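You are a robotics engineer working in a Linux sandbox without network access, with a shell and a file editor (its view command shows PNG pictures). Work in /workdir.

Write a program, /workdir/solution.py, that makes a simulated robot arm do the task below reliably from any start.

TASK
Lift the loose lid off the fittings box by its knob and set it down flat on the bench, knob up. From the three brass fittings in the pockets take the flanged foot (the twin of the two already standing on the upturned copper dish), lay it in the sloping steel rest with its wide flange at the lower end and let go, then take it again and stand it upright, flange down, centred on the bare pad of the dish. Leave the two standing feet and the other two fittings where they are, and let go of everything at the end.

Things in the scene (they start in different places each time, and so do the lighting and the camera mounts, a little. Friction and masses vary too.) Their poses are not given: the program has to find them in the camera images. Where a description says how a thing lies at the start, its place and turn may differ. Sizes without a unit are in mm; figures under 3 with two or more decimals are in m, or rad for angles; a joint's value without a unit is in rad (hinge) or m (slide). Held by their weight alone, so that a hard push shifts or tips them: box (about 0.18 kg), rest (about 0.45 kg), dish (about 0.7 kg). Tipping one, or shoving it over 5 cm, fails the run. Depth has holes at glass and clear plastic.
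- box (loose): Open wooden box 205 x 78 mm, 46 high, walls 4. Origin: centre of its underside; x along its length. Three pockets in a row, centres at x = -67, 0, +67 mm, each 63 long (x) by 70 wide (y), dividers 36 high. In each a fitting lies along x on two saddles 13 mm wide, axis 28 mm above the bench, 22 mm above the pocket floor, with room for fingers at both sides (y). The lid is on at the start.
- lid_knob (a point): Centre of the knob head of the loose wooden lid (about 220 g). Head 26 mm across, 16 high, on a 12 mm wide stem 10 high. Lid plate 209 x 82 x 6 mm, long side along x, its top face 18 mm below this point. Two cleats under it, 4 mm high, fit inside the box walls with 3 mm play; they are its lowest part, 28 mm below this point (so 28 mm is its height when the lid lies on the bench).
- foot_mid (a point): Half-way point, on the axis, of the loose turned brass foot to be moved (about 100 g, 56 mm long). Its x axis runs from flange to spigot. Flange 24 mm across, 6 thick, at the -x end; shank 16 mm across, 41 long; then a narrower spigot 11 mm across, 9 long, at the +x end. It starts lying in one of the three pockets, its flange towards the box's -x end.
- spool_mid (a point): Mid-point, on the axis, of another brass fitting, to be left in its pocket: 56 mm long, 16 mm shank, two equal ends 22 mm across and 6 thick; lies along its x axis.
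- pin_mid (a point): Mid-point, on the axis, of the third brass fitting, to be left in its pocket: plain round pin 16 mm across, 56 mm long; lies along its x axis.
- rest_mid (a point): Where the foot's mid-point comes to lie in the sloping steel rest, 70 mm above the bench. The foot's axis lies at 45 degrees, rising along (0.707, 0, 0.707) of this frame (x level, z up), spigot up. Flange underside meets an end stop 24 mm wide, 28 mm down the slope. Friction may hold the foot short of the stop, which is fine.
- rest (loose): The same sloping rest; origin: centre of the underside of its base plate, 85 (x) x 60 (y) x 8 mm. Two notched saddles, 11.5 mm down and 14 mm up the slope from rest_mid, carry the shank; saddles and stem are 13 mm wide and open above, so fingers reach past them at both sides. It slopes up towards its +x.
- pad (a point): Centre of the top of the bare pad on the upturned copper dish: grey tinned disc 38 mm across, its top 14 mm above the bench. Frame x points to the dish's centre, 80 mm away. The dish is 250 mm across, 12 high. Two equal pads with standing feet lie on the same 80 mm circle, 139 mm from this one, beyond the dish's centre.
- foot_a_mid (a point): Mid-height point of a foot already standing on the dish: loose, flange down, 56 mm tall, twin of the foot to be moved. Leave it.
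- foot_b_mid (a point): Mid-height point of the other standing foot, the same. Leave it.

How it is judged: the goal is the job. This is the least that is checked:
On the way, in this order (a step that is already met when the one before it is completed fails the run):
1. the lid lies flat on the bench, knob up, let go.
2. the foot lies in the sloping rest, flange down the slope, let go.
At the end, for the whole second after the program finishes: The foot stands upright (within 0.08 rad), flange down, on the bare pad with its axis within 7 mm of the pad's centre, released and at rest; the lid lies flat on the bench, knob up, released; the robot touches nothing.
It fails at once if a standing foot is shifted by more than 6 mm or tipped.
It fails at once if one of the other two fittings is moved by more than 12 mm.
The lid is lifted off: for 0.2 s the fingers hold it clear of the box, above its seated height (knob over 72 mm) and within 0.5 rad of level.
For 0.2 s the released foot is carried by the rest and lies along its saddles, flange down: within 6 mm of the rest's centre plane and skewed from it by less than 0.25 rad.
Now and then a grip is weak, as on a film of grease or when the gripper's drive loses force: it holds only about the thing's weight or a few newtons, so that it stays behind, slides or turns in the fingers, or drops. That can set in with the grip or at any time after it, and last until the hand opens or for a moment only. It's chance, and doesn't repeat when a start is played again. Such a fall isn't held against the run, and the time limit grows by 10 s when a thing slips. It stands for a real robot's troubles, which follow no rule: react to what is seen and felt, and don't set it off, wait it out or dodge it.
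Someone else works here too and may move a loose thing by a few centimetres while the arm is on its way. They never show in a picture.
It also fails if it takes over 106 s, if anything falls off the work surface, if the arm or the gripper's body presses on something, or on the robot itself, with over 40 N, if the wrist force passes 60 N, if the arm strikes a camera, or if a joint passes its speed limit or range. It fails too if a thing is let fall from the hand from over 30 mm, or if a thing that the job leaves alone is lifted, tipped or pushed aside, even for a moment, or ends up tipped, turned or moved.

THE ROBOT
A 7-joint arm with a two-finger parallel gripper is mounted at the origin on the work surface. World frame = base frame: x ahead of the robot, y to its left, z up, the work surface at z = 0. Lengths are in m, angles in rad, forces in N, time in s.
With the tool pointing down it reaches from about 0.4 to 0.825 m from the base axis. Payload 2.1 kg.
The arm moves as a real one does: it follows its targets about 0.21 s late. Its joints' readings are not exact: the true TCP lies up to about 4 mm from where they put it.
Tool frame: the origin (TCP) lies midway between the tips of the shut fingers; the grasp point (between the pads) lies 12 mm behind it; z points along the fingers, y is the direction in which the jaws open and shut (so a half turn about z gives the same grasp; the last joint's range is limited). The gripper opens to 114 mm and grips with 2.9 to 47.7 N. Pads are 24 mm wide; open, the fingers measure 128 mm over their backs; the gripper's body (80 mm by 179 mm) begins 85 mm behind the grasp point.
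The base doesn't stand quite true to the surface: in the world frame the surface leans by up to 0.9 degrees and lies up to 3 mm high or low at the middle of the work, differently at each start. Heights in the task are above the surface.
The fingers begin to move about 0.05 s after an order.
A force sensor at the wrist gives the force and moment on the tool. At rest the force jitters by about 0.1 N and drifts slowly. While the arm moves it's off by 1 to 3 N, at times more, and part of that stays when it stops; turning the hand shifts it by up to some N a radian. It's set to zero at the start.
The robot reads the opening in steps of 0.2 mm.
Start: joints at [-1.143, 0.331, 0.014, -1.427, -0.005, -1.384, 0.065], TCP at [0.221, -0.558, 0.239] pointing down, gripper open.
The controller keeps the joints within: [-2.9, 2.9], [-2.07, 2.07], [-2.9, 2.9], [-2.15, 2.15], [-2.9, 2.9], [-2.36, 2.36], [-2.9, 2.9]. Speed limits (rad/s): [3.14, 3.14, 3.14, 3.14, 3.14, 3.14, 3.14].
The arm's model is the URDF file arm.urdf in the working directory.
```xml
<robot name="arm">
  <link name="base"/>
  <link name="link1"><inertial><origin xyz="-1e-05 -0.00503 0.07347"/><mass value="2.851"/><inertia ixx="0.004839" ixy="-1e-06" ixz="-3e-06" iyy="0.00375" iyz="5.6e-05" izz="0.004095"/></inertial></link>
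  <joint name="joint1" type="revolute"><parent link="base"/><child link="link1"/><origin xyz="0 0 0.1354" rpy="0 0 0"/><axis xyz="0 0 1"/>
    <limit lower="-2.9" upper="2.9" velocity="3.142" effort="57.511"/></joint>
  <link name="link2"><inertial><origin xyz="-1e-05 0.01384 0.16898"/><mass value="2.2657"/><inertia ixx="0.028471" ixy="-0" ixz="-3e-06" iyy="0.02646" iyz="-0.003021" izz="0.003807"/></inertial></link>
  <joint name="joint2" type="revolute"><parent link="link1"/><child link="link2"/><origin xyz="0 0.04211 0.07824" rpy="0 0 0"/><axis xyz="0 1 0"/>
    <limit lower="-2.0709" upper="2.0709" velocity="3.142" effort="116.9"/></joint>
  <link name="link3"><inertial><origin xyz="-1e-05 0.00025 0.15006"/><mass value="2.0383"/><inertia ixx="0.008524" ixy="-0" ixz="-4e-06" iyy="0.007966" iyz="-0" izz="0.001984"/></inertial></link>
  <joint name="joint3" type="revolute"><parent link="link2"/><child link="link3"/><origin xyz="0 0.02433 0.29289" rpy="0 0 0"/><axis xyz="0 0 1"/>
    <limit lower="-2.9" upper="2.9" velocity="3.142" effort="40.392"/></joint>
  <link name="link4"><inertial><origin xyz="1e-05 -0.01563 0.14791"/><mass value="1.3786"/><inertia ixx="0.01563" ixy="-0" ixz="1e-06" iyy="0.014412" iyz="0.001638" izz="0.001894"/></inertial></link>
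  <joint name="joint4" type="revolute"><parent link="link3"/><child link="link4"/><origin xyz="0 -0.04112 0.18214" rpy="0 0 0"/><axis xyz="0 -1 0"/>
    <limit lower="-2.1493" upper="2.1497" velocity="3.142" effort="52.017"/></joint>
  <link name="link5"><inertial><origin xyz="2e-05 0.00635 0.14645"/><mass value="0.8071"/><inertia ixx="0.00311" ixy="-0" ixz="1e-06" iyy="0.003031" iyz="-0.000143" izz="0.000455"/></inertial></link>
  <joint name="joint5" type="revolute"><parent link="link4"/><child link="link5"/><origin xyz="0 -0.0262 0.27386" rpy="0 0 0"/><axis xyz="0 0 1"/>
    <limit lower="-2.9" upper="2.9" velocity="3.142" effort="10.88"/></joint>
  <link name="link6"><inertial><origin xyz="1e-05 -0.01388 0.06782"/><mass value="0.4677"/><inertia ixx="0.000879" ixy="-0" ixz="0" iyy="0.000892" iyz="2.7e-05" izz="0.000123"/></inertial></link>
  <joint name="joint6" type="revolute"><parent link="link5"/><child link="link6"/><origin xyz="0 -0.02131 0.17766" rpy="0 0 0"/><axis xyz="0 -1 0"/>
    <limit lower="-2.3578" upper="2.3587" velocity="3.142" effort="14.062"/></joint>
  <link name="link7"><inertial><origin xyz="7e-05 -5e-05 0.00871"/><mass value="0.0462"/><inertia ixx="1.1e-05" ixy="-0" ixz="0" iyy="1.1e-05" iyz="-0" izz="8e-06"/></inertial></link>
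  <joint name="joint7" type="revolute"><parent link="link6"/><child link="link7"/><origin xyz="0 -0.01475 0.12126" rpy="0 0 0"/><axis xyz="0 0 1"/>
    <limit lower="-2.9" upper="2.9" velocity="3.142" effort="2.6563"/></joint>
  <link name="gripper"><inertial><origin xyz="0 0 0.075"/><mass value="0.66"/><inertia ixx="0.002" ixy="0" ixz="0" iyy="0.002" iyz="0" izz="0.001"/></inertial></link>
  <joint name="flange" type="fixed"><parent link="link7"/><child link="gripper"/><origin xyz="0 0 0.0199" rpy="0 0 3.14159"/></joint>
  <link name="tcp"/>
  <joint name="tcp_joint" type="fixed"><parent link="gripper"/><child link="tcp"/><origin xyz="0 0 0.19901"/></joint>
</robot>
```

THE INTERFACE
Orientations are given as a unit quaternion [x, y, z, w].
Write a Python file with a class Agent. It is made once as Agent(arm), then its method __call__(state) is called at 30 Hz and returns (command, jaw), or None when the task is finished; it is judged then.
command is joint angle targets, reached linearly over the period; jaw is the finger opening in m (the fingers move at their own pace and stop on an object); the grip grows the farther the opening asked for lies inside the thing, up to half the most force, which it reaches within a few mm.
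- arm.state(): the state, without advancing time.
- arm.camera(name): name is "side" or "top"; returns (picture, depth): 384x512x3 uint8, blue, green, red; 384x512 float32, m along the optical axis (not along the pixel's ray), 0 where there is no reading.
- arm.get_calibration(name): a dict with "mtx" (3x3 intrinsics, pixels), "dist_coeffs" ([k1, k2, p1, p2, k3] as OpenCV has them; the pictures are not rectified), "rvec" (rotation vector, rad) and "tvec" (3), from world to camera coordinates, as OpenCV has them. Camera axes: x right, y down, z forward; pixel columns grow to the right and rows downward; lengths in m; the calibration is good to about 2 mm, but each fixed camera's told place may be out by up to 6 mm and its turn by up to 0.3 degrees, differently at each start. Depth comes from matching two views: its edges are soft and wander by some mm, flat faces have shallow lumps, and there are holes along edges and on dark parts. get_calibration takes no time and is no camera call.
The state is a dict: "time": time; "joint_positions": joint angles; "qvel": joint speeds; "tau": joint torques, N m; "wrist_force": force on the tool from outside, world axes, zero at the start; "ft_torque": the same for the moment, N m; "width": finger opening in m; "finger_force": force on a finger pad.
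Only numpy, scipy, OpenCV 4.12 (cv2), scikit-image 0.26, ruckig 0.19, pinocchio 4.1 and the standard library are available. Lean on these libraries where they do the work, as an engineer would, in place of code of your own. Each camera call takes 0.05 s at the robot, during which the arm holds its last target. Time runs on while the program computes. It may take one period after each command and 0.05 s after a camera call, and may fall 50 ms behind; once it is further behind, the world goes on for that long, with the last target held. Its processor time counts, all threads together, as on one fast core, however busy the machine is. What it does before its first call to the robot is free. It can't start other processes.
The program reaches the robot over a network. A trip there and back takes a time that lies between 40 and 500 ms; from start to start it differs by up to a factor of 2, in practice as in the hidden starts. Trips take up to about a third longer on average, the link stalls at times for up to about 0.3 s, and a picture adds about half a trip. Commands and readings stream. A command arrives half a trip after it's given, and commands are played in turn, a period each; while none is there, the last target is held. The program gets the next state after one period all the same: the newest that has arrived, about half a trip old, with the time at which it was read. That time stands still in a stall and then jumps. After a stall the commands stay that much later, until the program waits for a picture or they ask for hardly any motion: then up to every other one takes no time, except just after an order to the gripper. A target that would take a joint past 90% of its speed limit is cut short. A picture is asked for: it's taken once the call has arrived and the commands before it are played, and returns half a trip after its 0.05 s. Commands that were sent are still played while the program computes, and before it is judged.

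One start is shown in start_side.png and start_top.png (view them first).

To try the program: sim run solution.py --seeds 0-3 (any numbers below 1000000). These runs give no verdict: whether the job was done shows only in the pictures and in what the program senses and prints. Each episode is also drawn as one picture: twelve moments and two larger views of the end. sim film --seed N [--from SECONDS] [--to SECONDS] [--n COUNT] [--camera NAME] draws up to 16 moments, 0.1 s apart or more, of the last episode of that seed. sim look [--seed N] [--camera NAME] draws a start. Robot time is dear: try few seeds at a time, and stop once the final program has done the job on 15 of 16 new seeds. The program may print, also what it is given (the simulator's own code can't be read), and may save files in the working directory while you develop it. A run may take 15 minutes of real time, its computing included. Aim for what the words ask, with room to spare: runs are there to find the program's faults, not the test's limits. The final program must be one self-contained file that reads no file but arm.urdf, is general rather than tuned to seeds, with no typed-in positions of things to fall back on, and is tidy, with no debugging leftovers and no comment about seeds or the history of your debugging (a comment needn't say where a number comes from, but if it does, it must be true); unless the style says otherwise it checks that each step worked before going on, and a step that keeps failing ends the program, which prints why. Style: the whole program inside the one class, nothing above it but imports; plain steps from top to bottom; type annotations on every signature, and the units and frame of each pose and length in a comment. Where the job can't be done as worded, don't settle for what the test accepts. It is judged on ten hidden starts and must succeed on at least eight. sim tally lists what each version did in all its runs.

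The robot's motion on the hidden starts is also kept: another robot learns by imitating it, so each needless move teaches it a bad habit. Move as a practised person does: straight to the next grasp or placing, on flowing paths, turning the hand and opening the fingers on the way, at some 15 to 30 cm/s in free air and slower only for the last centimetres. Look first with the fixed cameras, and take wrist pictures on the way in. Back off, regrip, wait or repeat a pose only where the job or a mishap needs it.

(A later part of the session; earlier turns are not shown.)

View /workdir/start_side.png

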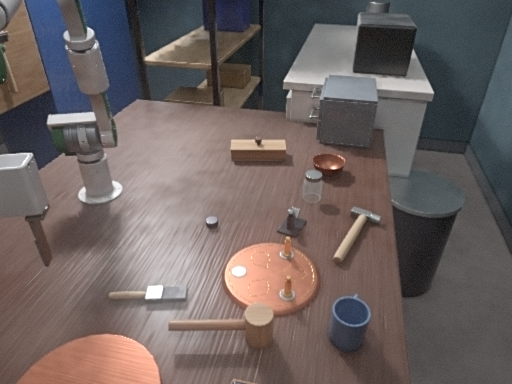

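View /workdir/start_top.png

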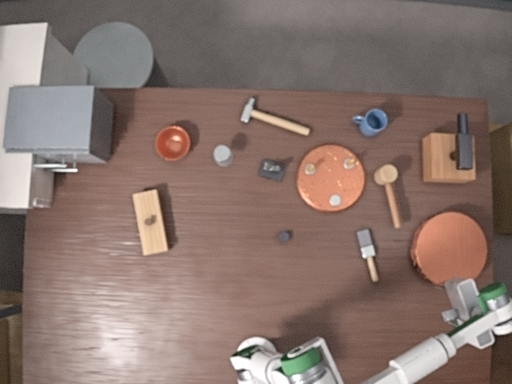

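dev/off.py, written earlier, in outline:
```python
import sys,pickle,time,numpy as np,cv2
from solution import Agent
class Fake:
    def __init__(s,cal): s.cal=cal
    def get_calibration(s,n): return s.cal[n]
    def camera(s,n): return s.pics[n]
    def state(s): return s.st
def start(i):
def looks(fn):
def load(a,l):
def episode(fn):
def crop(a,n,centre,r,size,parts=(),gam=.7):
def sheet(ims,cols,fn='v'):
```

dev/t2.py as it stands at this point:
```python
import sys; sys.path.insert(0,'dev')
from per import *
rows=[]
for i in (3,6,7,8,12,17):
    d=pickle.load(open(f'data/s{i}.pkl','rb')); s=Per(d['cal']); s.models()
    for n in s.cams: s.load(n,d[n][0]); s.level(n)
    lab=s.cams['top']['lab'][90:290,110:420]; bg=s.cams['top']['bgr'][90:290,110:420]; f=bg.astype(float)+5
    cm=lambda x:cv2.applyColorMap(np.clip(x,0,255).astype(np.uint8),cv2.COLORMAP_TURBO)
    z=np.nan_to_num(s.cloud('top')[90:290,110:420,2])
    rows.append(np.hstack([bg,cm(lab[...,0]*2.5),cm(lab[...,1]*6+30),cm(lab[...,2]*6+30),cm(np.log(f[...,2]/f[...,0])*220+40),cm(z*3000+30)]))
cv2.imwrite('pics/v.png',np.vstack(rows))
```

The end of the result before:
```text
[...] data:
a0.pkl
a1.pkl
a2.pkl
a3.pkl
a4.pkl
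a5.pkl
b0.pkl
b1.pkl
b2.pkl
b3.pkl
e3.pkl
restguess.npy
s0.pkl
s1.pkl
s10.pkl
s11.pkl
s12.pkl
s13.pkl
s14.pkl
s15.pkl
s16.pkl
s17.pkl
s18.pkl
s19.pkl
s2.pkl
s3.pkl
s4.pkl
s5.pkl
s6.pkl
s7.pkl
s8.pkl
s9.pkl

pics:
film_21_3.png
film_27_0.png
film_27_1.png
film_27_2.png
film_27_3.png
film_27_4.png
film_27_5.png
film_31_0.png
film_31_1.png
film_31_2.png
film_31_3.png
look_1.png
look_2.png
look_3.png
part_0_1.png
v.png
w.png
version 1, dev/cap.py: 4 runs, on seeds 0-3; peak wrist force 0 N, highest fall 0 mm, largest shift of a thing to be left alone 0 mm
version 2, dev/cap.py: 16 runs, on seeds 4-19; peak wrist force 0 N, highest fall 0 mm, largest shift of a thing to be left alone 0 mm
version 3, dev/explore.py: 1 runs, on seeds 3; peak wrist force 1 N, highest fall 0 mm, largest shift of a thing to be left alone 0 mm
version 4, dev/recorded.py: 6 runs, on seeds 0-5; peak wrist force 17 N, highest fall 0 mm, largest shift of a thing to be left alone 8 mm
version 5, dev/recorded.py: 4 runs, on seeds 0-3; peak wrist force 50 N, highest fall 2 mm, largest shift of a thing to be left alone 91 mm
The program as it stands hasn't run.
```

```bash
cd /workdir && cat -n solution.py | sed -n '691,793p;1000,1100p'; cat dev/run.py
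```

```text
   691	            return (1 - np.abs(values[..., None] - knots) / (knots[1] - knots[0])).clip(0)
   692	
   693	        def as_pixels(layers: np.ndarray) -> np.ndarray:
   694	            small = cv2.resize(layers.astype(np.float32), grey.shape[::-1], interpolation=cv2.INTER_AREA)
   695	            return cv2.GaussianBlur(small, (0, 0), 0.7)[used]
   696	
   697	        cam, frame = self.cams["top"], self.frame(middle)
   698	        window = self.window("top", self.placed(frame, [self.block((-28, 28), (-12, 12), (0,))]))
   699	        grey = cam["plain"][window][..., 0].clip(5) / 100
   700	        eye = self.seen_from(middle, cam["pose"][:3, 3]) * 1000
   701	        rays = cv2.resize(cam["rays"][window], None, fx=3, fy=3) @ cam["pose"][:3, :3].T @ frame[:3, :3]
   702	        lean_x, lean_y = rays[..., 0] / rays[..., 2], rays[..., 1] / rays[..., 2]
   703	        x, y = eye[0] - eye[2] * lean_x, (eye[1] - eye[2] * lean_y) / np.hypot(1, lean_y)
   704	        top_x = x + 8 * lean_x
   705	        used = ((np.abs(top_x) < 30) & (np.abs(y) < 18))[1::3, 1::3]
   706	        along, across = x[1::3, 1::3][used], y[1::3, 1::3][used]
   707	        light, weight = grey[used] ** 2.2, grey[used] ** -1.2
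   708	        floor = (tents(along, 30, 3)[:, :, None] * tents(across, 20, 3)[:, None]).reshape(len(light), -1)
   709	        walls, shadow = as_pixels(np.dstack([top_x < -31.5, top_x > 31.5])), tents(along, 30, 4)
   710	        misfits = []
   711	        for shape in self.FITTINGS:
   712	            side = np.full(x.shape, 9.0)  # where a ray meets the fitting: -1 to 1 across it
   713	            for radius, low, high in sorted(shape):
   714	                hit_x = x + lean_x * np.sqrt((radius ** 2 - y ** 2).clip(0))
   715	                hit = (np.abs(y) < radius) & (hit_x > low) & (hit_x < high)
   716	                side[hit] = y[hit] / radius
   717	            strips = as_pixels(tents(side, 1, 5) * (np.abs(side) < 1)[..., None])
   718	            behind, gain = np.c_[floor * (1 - strips.sum(1))[:, None], walls], np.ones(len(light))
   719	            for _ in range(3):
   720	                design = np.c_[strips * gain[:, None], behind] * weight[:, None]
   721	                brass = strips @ np.linalg.lstsq(design, light * weight, rcond=1e-4)[0][:5]
   722	                design = np.r_[np.c_[shadow * brass[:, None], behind] * weight[:, None], 0.5 * np.eye(4, 15)]
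   723	                target = np.r_[(light - brass) * weight, np.zeros(4)]
   724	                terms = np.linalg.lstsq(design, target, rcond=1e-4)[0]
   725	                gain = 1 + shadow @ terms[:4]
   726	            misfits.append(float(np.log(np.mean((target - design @ terms) ** 2))))
   727	        return misfits
   728	
   729	    # ------------------------------------------------------------------ cameras
   730	
   731	    @staticmethod
   732	    def set_up_camera(calibration: dict[str, np.ndarray]) -> dict[str, Any]:
   733	        """Lens, pose (4x4, in the base frame until it is levelled), pixel rays and undistortion maps."""
   734	        lens = calibration["mtx"]
   735	        to_camera = pin.SE3(cv2.Rodrigues(calibration["rvec"])[0], np.ravel(calibration["tvec"]))
   736	        rows, columns = np.mgrid[:384, :512]
   737	        rays = np.dstack([columns, rows, np.ones_like(rows)]) @ np.linalg.inv(lens).T
   738	        maps = cv2.initUndistortRectifyMap(lens, calibration["dist_coeffs"], None, lens, (512, 384), cv2.CV_32FC1)
   739	        return {"lens": lens, "pose": to_camera.inverse().homogeneous, "rays": rays.astype(np.float32),
   740	                "maps": maps, "scale": 1.0}
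   741	
   742	    def take_pictures(self) -> None:
   743	        """Store undistorted pictures as YCrCb, both plain and in near-linear light, where edges keep their place."""
   744	        for name, cam in self.cams.items():
   745	            picture, depth = self.arm.camera(name)
   746	            self.state = self.arm.state()
   747	            picture = cv2.remap(picture, *cam["maps"], cv2.INTER_CUBIC).astype(np.float32)
   748	            cam["plain"] = cv2.cvtColor(picture, cv2.COLOR_BGR2YCrCb)
   749	            cam["linear"] = cv2.cvtColor(picture ** 2 / 255, cv2.COLOR_BGR2YCrCb)
   750	            cam["linear"][..., 0] = cv2.GaussianBlur(cam["linear"][..., 0], (0, 0), 0.5)
   751	            cam["depth"] = cv2.remap(depth, *cam["maps"], cv2.INTER_NEAREST)
   752	            cam["joints"] = self.state["joint_positions"]
   753	        self.fresh = True
   754	
   755	    def project(self, name: str, points: np.ndarray) -> np.ndarray:
   756	        """Pixels (column, row) of bench-frame points."""
   757	        cam = self.cams[name]
   758	        local = (points - cam["pose"][:3, 3]) @ (cam["pose"][:3, :3] @ cam["lens"].T)
   759	        return local[..., :2] / local[..., 2:]
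   760	
   761	    def cloud(self, name: str) -> np.ndarray:
   762	        """The bench-frame point of each pixel; zero where there is no depth."""
   763	        cam = self.cams[name]
   764	        points = cv2.transform(cam["rays"] * (cam["depth"] * cam["scale"])[..., None], cam["pose"][:3])
   765	        points[cam["depth"] == 0] = 0
   766	        return points
   767	
   768	    def level(self, name: str) -> np.ndarray:
   769	        """Move a camera so that it sees the bare bench at z = 0; return that move (4x4)."""
   770	        points, middle = self.cloud(name), np.array([0.55, 0.0, 0.0])  # middle of the arm's reach, base frame
   771	        across = np.dstack([points[..., :2] - middle[:2], np.ones(points.shape[:2])])
   772	        bare = area = (np.abs(points - middle) < (0.32, 0.6, 0.035)).all(2)
   773	        for limit in (0.016, 0.008, 0.005, 0.005):
   774	            plane = np.linalg.lstsq(across[bare][::5], points[bare][::5, 2], rcond=None)[0]
   775	            height = (points[..., 2] - across @ plane).clip(-0.02, 0.02)
   776	            things = cv2.dilate((cv2.blur(height, (9, 9)) > limit).astype(np.uint8), np.ones((7, 7)))
   777	            bare = area & (things == 0) & (np.abs(height) < 0.015)
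   778	        levelling = np.eye(4)
   779	        levelling[:3, :3] = Rotation.align_vectors([0, 0, 1], [-plane[0], -plane[1], 1])[0].as_matrix()
   780	        levelling[:3, 3] = middle - levelling[:3, :3] @ (middle + [0, 0, plane[2]])
   781	        self.cams[name]["pose"] = levelling @ self.cams[name]["pose"]
   782	        return levelling
   783	
   784	    def register(self, name: str, seen: np.ndarray, agreed: np.ndarray) -> None:
   785	        """Shift, turn and scale a camera over the bench so that the poses `seen` by it fall on `agreed`."""
   786	        factor, shift = np.polyfit(seen[:, :2] @ [1, 1j], agreed[:, :2] @ [1, 1j], 1)
   787	        cam = self.cams[name]
   788	        cam["scale"] = float(abs(factor))
   789	        cam["pose"][:3, 3] *= cam["scale"]
   790	        cam["pose"] = self.frame(np.array([shift.real, shift.imag, 0, np.angle(factor), 0])) @ cam["pose"]
   791	
   792	    def chart(self, height: float) -> dict[str, np.ndarray]:
   793	        """The top picture laid onto the cells at `height` m: three measures of colour, and the seen height in m."""
  1000	        return pose + [0, 0, height, 0, 0]
  1001	
  1002	    def shifted(self, pose: np.ndarray, x: float = 0.0, z: float = 0.0) -> np.ndarray:
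  1003	        """A pose moved along its own x and z, m."""
  1004	        return np.r_[self.frame(pose)[:3] @ [x, 0, z, 1], pose[3:]]
  1005	
  1006	    def seen_from(self, pose: np.ndarray, points: np.ndarray) -> np.ndarray:
  1007	        """Bench-frame points in the frame of a pose."""
  1008	        return (points - pose[:3]) @ self.frame(pose)[:3, :3]
  1009	
  1010	    def within(self, pose: np.ndarray, points: np.ndarray, x: float, y: float) -> np.ndarray:
  1011	        """Which bench-frame points lie within +-x and +-y m of a pose, in its frame."""
  1012	        return (np.abs(self.seen_from(pose, points)[..., :2]) < (x, y)).all(-1)
  1013	
  1014	    @staticmethod
  1015	    def placed(frame: np.ndarray, parts: Sequence[np.ndarray]) -> list[np.ndarray]:
  1016	        """Parts given in a frame (4x4), taken out of it."""
  1017	        return [part @ frame[:3, :3].T + frame[:3, 3] for part in parts]
  1018	
  1019	    @staticmethod
  1020	    def block(x: Sequence[float], y: Sequence[float], z: Sequence[float]) -> np.ndarray:
  1021	        """Corners, in m, of a block with bounds in mm."""
  1022	        return np.array(list(itertools.product(x, y, z))) / 1000
  1023	
  1024	    @staticmethod
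  1025	    def drum(radius: float, z: Sequence[float]) -> np.ndarray:
  1026	        """Rim points, in m, of a cylinder about z with radius and ends in mm."""
  1027	        rim = radius * np.exp(2j * np.pi * np.arange(14) / 14)
  1028	        return np.vstack([np.column_stack([rim.real, rim.imag, np.full(14, level)]) for level in z]) / 1000
  1029	
  1030	    @staticmethod
  1031	    def grid(radius: float, height: float = 0.0, step: float = 0.002) -> np.ndarray:
  1032	        """Shifts of up to `radius` m sideways and `height` m up or down, `step` m apart."""
  1033	        across, up = (np.arange(-span, span + step / 2, step) for span in (radius, height))
  1034	        return np.stack(np.meshgrid(across, across, up), -1).reshape(-1, 3)
  1035	
  1036	    def oblong(self, length: float, width: float, yaw: float, radius: float) -> np.ndarray:
  1037	        """Chart template, `radius` m to each side, of a rectangle with sides in m turned by `yaw`."""
  1038	        ticks = np.arange(-round(radius / self.CELL), round(radius / self.CELL) + 1) * self.CELL
  1039	        cells = (ticks + 1j * ticks[:, None]) * np.exp(-1j * yaw)
  1040	        return ((np.abs(cells.real) < length / 2) & (np.abs(cells.imag) < width / 2)).astype(np.float32)
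import subprocess,sys,re,os
prog,seeds,pre=sys.argv[1:4]
o=subprocess.run(['sim','run',prog,'--seeds',seeds],capture_output=True,text=True); t=o.stdout+o.stderr
for l in t.splitlines():
    m=re.match(r'seed (\d+)',l)
    if m: s=m[1]
    m=re.search(r'/workdir/data/cap_\d+.pkl',l)
    if m and os.path.exists(m[0]): os.rename(m[0],f'/workdir/data/{pre}{s}.pkl')
print(t)
```

```bash
cd /workdir/dev && export OMP_NUM_THREADS=1 && cat > t2.py <<'E'
from off import *
ims=[]
for i in (0,2,3):
    a,L,d=episode(f'b{i}'); a.lid=a.lid_spot(); a.pocket,a.way=(0,-.067,-.067,.067)[i],0
    at(a,L,6); a.pad=a.find_again(a.pad_model,a.pad)[0]
    at(a,L,7)
    o=a.spot_standing
    def ss(p,f): print('blob',(p-a.pad[:2])*1000); return o(p,f)
    a.spot_standing=ss
    f=a.spot_foot(a.measured(),.15); print(i,(f-a.pad)[:2]*1000)
    f2=o(a.pad[:2],.014); print('from pad',(f2-a.pad)[:2]*1000)
    for n in('side','top'):
        e=eye(a,n)
        ims+= [crop(a,n,f,22,400),crop(a,n,f,22,400,a.foot_model(f,e)+a.pad_model(a.pad,e))]
sheet(ims,4)
E
python t2.py
```

View /workdir/pics/v.png

```text
Error:   File arm.urdf does not exist
         at line 58 in /project/urdfdom/urdf_parser/src/model.cpp
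Traceback (most recent call last):
  File "/workdir/dev/t2.py", line 4, in <module>
    a,L,d=episode(f'b{i}'); a.lid=a.lid_spot(); a.pocket,a.way=(0,-.067,-.067,.067)[i],0
          ~~~~~~~^^^^^^^^^
  File "/workdir/dev/off.py", line 24, in episode
    d,L=looks(fn); a=Agent(Fake(d['cal'])); L[0]['st']=d['calls'][0][1]; load(a,L[0]); a.survey(); return a,L,d
                     ~~~~~^^^^^^^^^^^^^^^^
  File "/workdir/solution.py", line 45, in __init__
    self.robot = pin.buildModelFromUrdf("arm.urdf")
                 ~~~~~~~~~~~~~~~~~~~~~~^^^^^^^^^^^^
ValueError: The file arm.urdf does not contain a valid URDF model.
```

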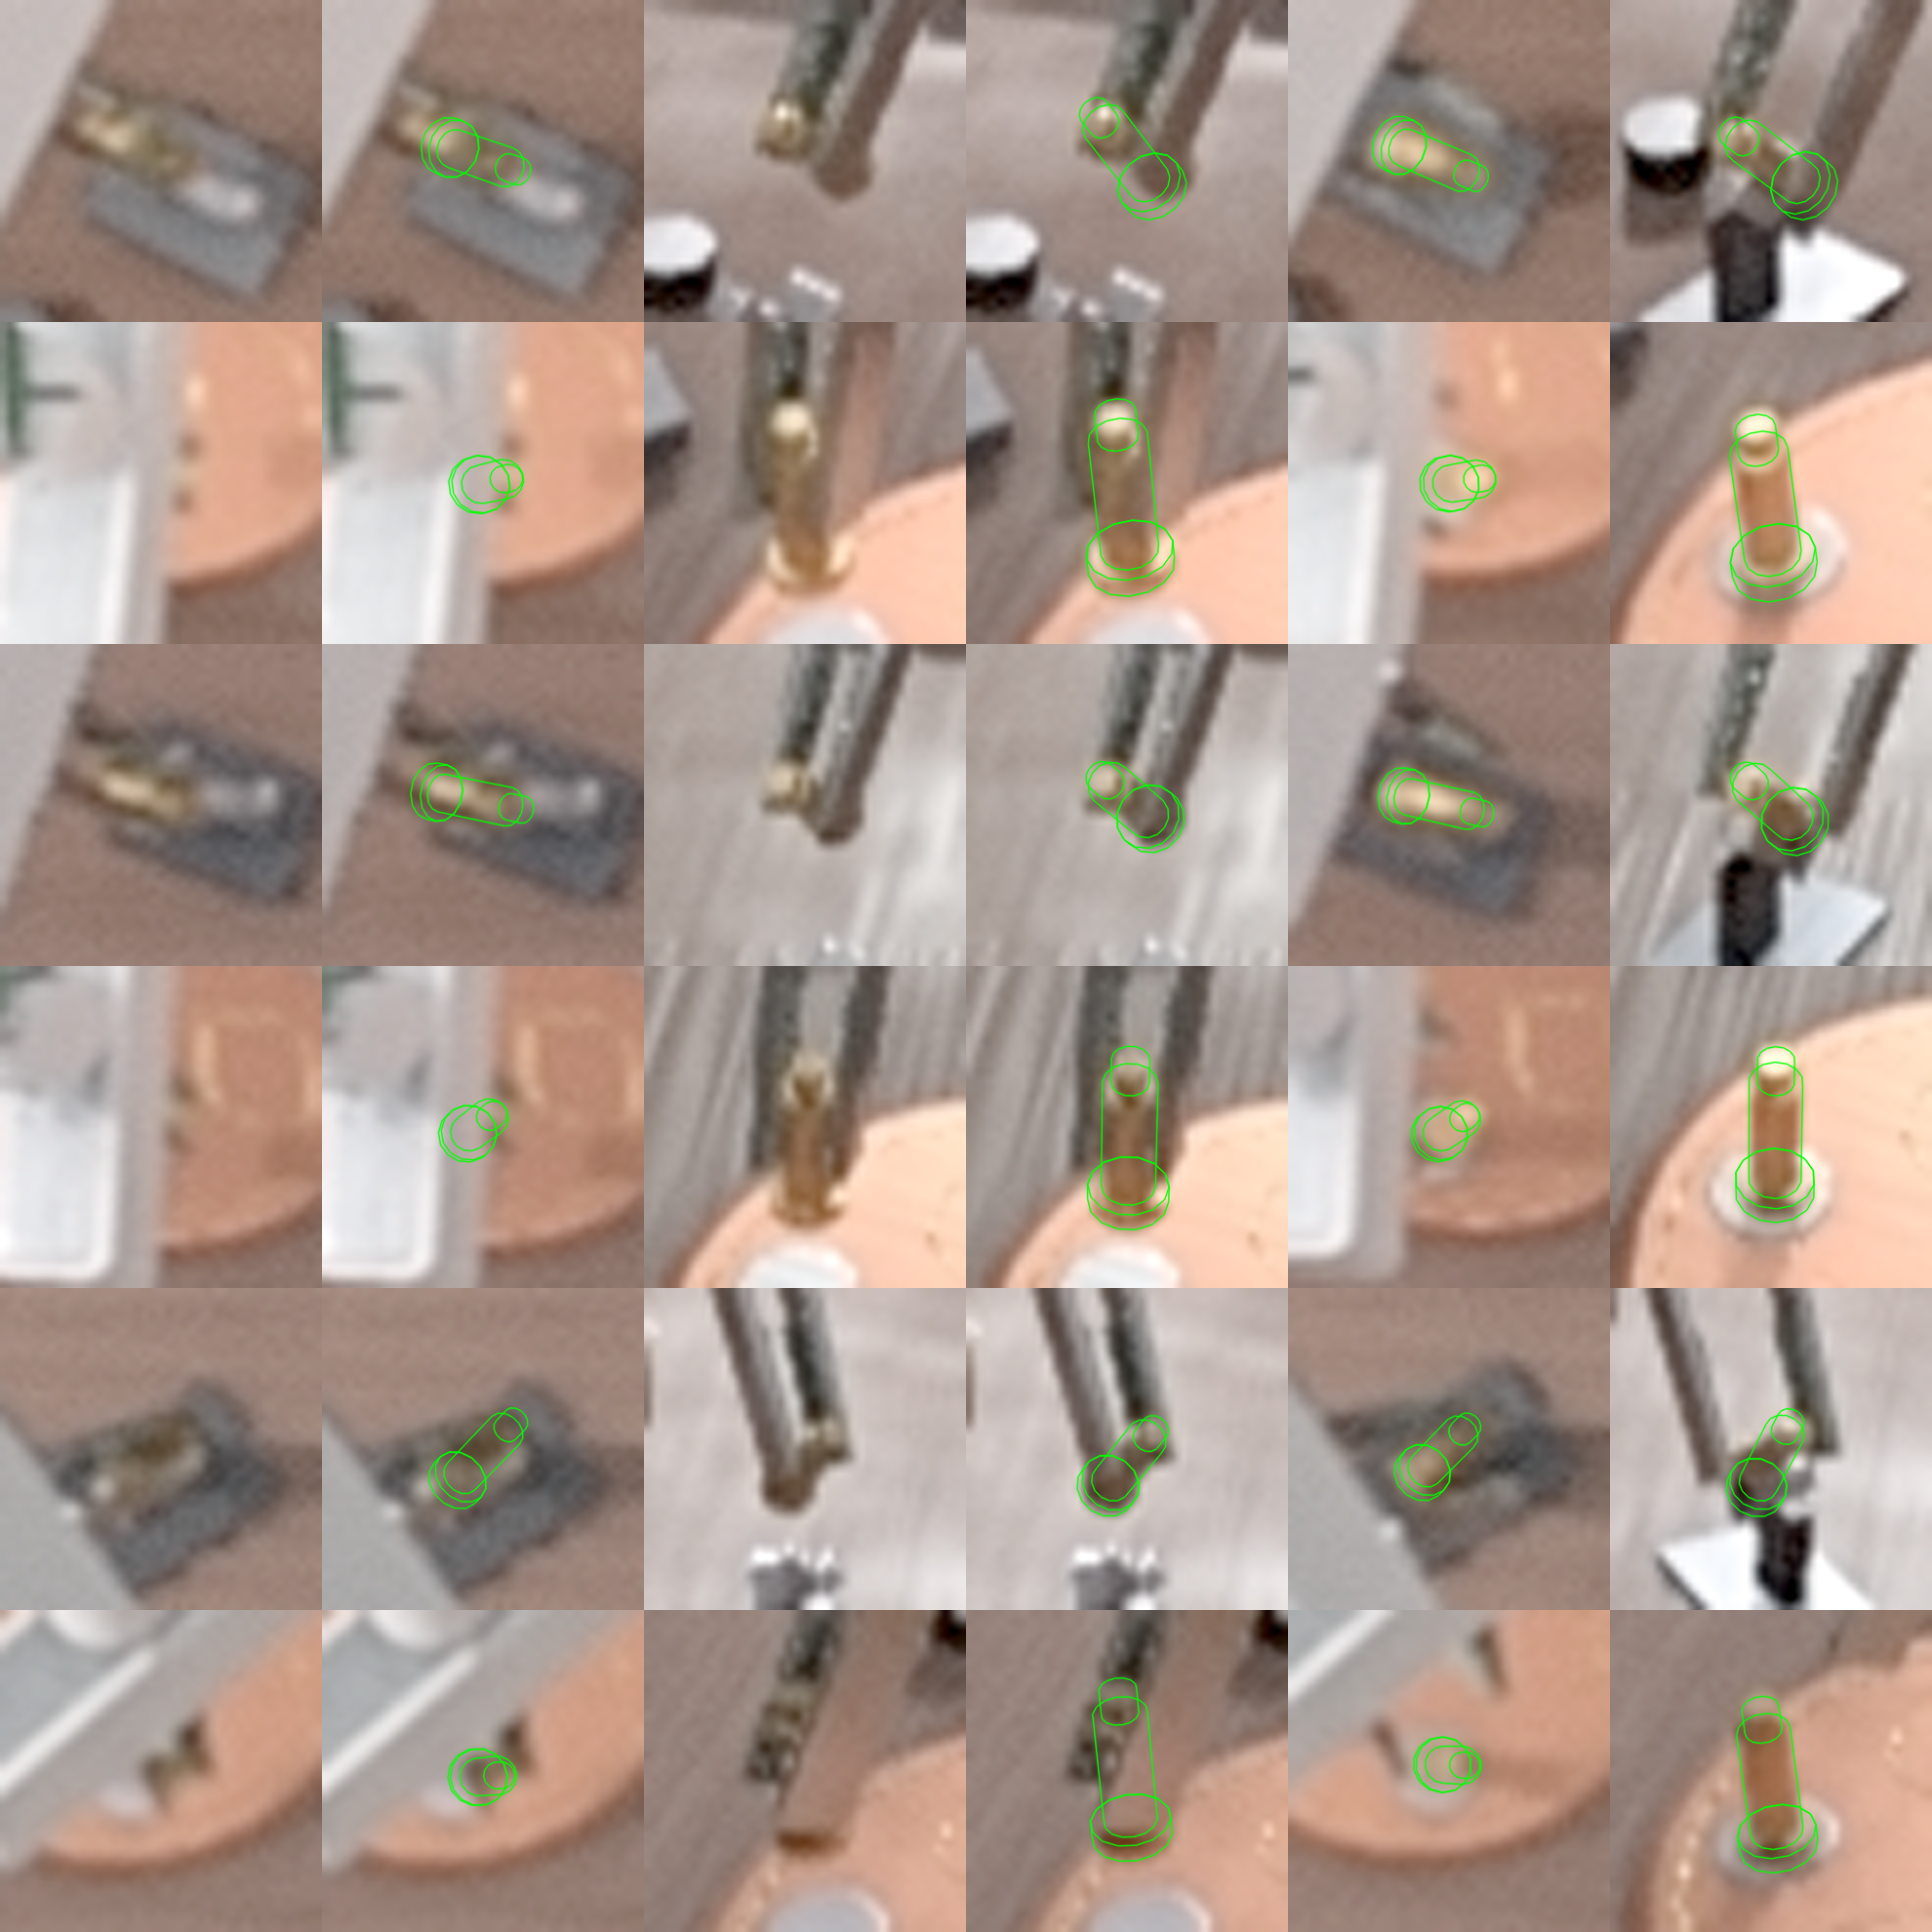

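```bash
cd /workdir && export OMP_NUM_THREADS=1 && python dev/t2.py
```

View /workdir/pics/v.png

```text
 33.1 s  DBG blob 9.8 [5.4 7.5] [257.6  93.2  72. ]
blob [ 0.323 -1.857]
0 [ 0.954 -7.626]
from pad [ 0.219 -6.046]
 30.9 s  DBG blob 8.0 [5.8 8.1] [202.3 116.1  72. ]
blob [-0.45  -0.287]
2 [ 1.66  -6.405]
from pad [ 1.674 -6.258]
 30.4 s  DBG blob 7.2 [5.  6.8] [ 154.3 -395.8   72. ]
blob [1.536 2.555]
3 [ 1.169 -3.892]
from pad [ 2.041 -5.899]
```

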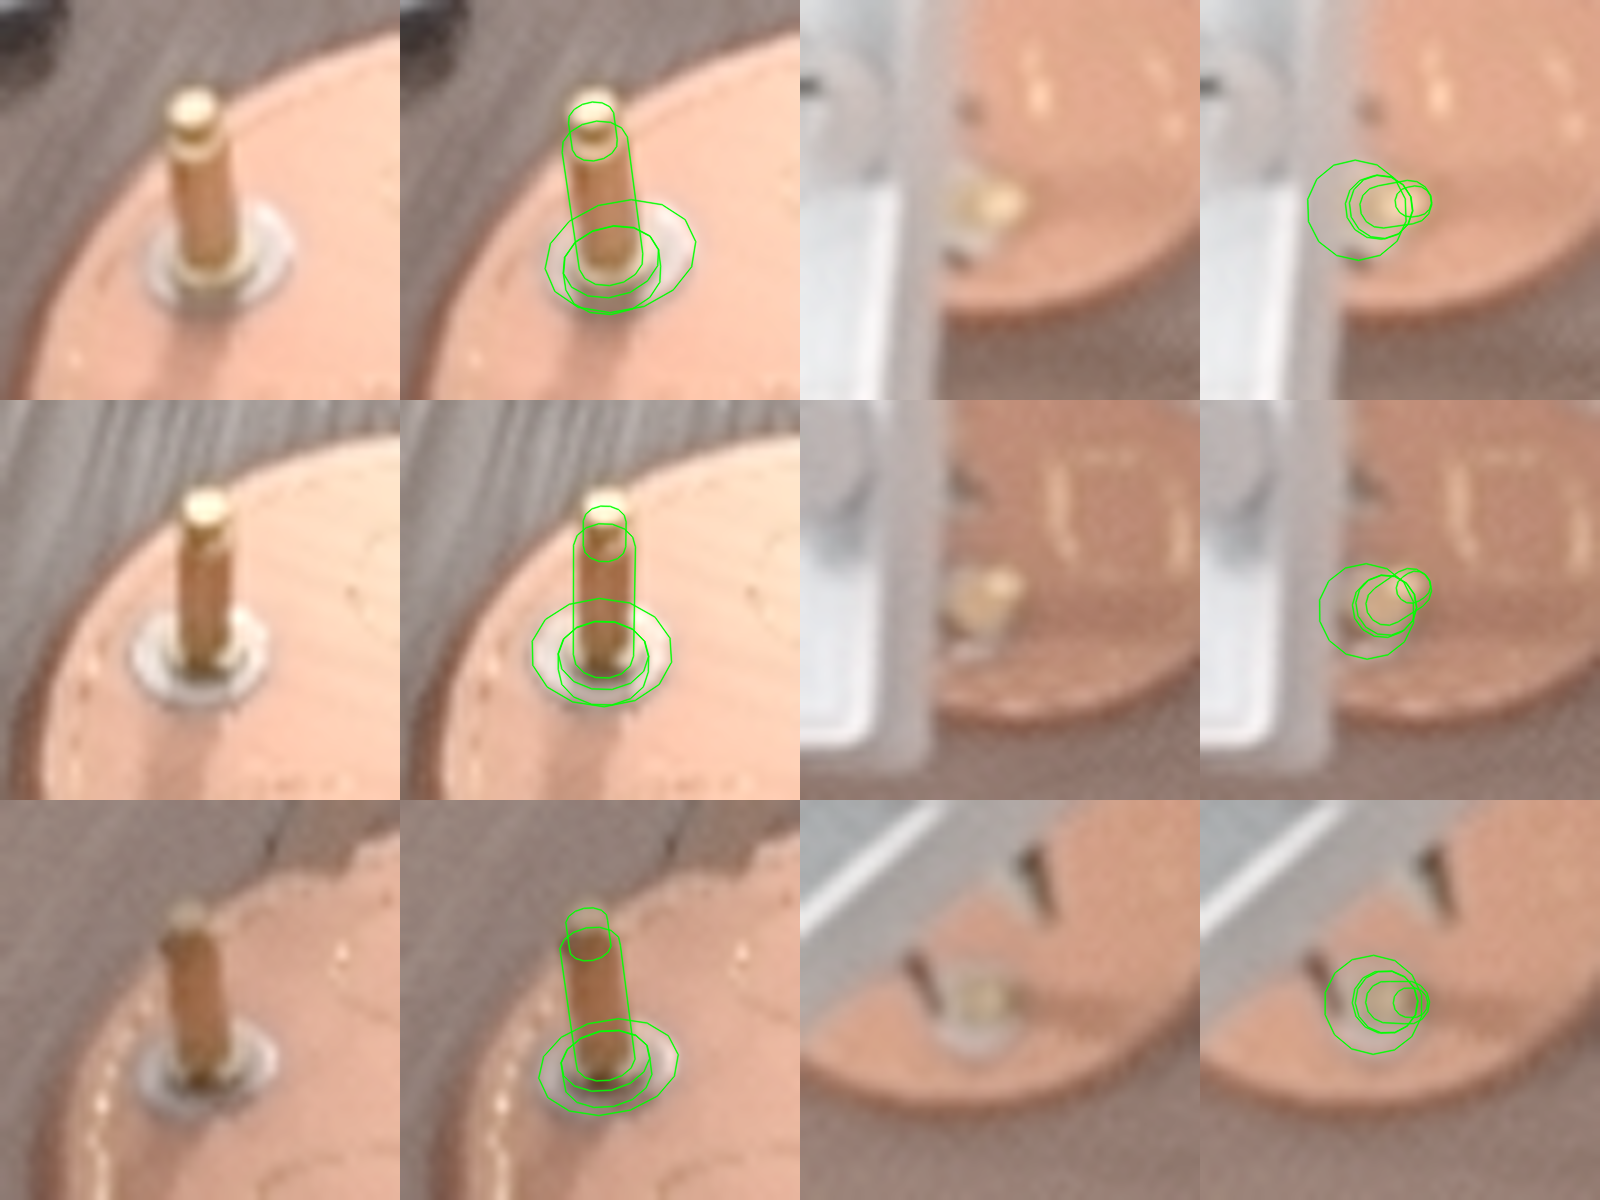

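```bash
cd /workdir && export OMP_NUM_THREADS=1 && cat > dev/t2.py <<'E'
from off import *
rng=np.random.default_rng(0)
def M(a,kind,pad):
    def model(pose,eye):
        flange, shank, spigot = (a.drum(radius, ends)[:, ::-1] for radius, *ends in a.FOOT)
        under,sh=np.split(flange,2); tip=np.split(spigot,2)[1]; neck=np.split(shank,2)[1]
        P={0:[spigot,shank,sh,flange],1:[tip,spigot,neck,shank,sh,flange],2:[tip,spigot,shank,flange]}[kind]
        return a.placed(a.frame(pose),P)+a.pad_model(pad,eye)
    return model
def est(a,pad,p0,kind,names):
    m=M(a,kind,pad); f=np.r_[p0,.042,0,-np.pi/2]
    mm=lambda p,e:m(p,e)[:-1]
    f,_=a.search(mm,[f],a.grid(.006,step=.001),names)
    g=a.fit(m,f,[.005,.005,0,0,0],names)
    h=a.fit(m,np.r_[p0,.042,0,-np.pi/2],[.003,.003,0,0,0],names)
    return np.r_[(f-pad)[:2],(g-pad)[:2],(h-pad)[:2]]*1000
V=[(k,n) for k in(0,1,2) for n in(['side'],['top','side'],['top'])]
R={i:[] for i in range(len(V))}
for i in range(12):
    a=start(i); a.survey()
    for turn in(-1,1):
        o=(a.pad - a.dish)[:2] @ [1, 1j] * np.exp(2j * np.pi / 3 * turn) + a.dish[:2] @ [1, 1j]
        pad=np.array([o.real,o.imag,0,0,0])
        m=lambda p,e:M(a,1,p)(np.r_[p[:2],.042,0,-np.pi/2],e)
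        pad,_=a.search(m,[pad],a.grid(.012,step=.001)); pad=a.fit(m,pad,[.01,.01,0,0,0])
        p0=pad[:2]+rng.normal(0,.002,2)
        for j,(k,n) in enumerate(V): R[j].append(est(a,pad,p0,k,n))
for j,v in enumerate(V): r=np.array(R[j]); print(v,r.mean(0).round(1),r.std(0).round(1),np.abs(r).max(0).round(1))
for i in (0,2,3):
    a,L,d=episode(f'b{i}'); at(a,L,6); a.pad=a.find_again(a.pad_model,a.pad)[0]; at(a,L,7)
    for k,n in V: print(i,k,n,est(a,a.pad,a.pad[:2],k,n).round(1))
E
python dev/t2.py
```

```text
(0, ['side']) [ 0.1 -3.2  0.1 -2.1 -0.3  0.2] [1.6 4.5 0.9 3.3 0.6 1. ] [3.8 8.5 2.9 7.1 1.4 2.1]
(0, ['top', 'side']) [-0.6  2.7 -0.2  0.2 -0.2 -0.2] [0.7 1.  0.5 0.9 0.5 0.9] [1.7 4.2 1.4 2.2 1.5 2.2]
(0, ['top']) [ 0.4  3.7  0.9  0.9  0.9 -0.7] [1.8 1.4 1.5 3.1 0.8 1.8] [ 6.6  7.9  6.6 11.4  2.4  4.5]
(1, ['side']) [-0.1 -1.9 -0.2 -0.4 -0.2 -0.4] [1.6 4.9 1.  3.7 0.5 0.8] [3.8 8.7 2.5 7.5 1.4 2.3]
(1, ['top', 'side']) [-0.8  2.9 -0.2 -0.2 -0.2 -0.4] [0.7 1.2 0.4 0.4 0.5 0.6] [2.2 5.1 0.9 0.9 1.4 1.9]
(1, ['top']) [ 0.1  4.2  0.4  1.5  0.7 -0.6] [2.  1.6 1.6 2.3 0.9 1.6] [6.6 7.9 7.  9.2 1.9 3.5]
(2, ['side']) [ 0.1 -3.   0.1 -2.1 -0.1 -0.8] [1.4 4.7 0.9 3.6 0.5 0.8] [3.8 8.7 3.1 9.8 1.6 2.3]
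(2, ['top', 'side']) [-1.1  4.   0.  -0.7  0.  -0.9] [0.7 1.7 0.5 0.8 0.5 0.7] [2.6 6.2 1.8 2.6 1.8 2.7]
(2, ['top']) [-0.   5.1  0.4  3.3  1.  -0.9] [2.  1.5 2.1 4.  0.9 1.8] [ 6.6  7.9  6.2 13.6  2.6  4.5]
0 0 ['side'] [ 0.  -6.   0.2 -6.   0.1 -5.6]
0 0 ['top', 'side'] [ 0.  -4.   0.2 -5.6 -0.1 -4.4]
0 0 ['top'] [ 0.  -3.   0.4 -3.4  0.4 -3.3]
0 1 ['side'] [ 0.  -6.   0.  -5.6 -0.  -5.4]
0 1 ['top', 'side'] [ 0.  -6.   0.2 -5.6  0.1 -5.2]
0 1 ['top'] [ 0.  -3.   0.5 -2.8  0.5 -2.7]
0 2 ['side'] [ 0.  -6.   0.3 -6.1  0.1 -5.5]
0 2 ['top', 'side'] [ 0.  -4.   0.3 -5.3  0.2 -5.1]
0 2 ['top'] [ 0.  -3.   0.5 -3.   0.5 -2.9]
2 0 ['side'] [ 1.  -6.   1.7 -6.3  0.8 -1. ]
2 0 ['top', 'side'] [ 1.  -4.   1.  -1.7  1.  -1.6]
2 0 ['top'] [ 3.  -3.   2.2 -2.6  1.5 -1.8]
2 1 ['side'] [ 1.  -5.   1.  -2.1  1.  -1.8]
2 1 ['top', 'side'] [ 1.  -3.   1.1 -1.9  1.1 -1.7]
2 1 ['top'] [ 3.  -4.   2.8 -3.4  1.2 -1.5]
2 2 ['side'] [ 1.  -6.   1.1 -2.9  1.  -2.3]
2 2 ['top', 'side'] [ 1.  -4.   1.2 -2.3  1.1 -2.2]
2 2 ['top'] [ 3.  -4.   2.4 -3.2  1.4 -1.4]
3 0 ['side'] [ 2.  -6.   2.  -5.9  1.  -3.6]
3 0 ['top', 'side'] [-1.  -3.   1.4 -4.2  1.3 -3.9]
3 0 ['top'] [-3.  -3.   1.3 -6.4  2.5 -2. ]
3 1 ['side'] [ 2.  -6.   1.  -3.7  0.9 -3.4]
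3 1 ['top', 'side'] [-1.  -3.   1.2 -3.9  1.1 -3.7]
3 1 ['top'] [-3.  -3.   1.9 -7.6  2.7 -2.3]
3 2 ['side'] [ 2.  -6.   2.4 -6.7  1.5 -4.5]
3 2 ['top', 'side'] [-1.  -4.   2.2 -6.2  1.8 -5. ]
3 2 ['top'] [-4.   0.   1.8 -5.1  2.5 -2.5]
```

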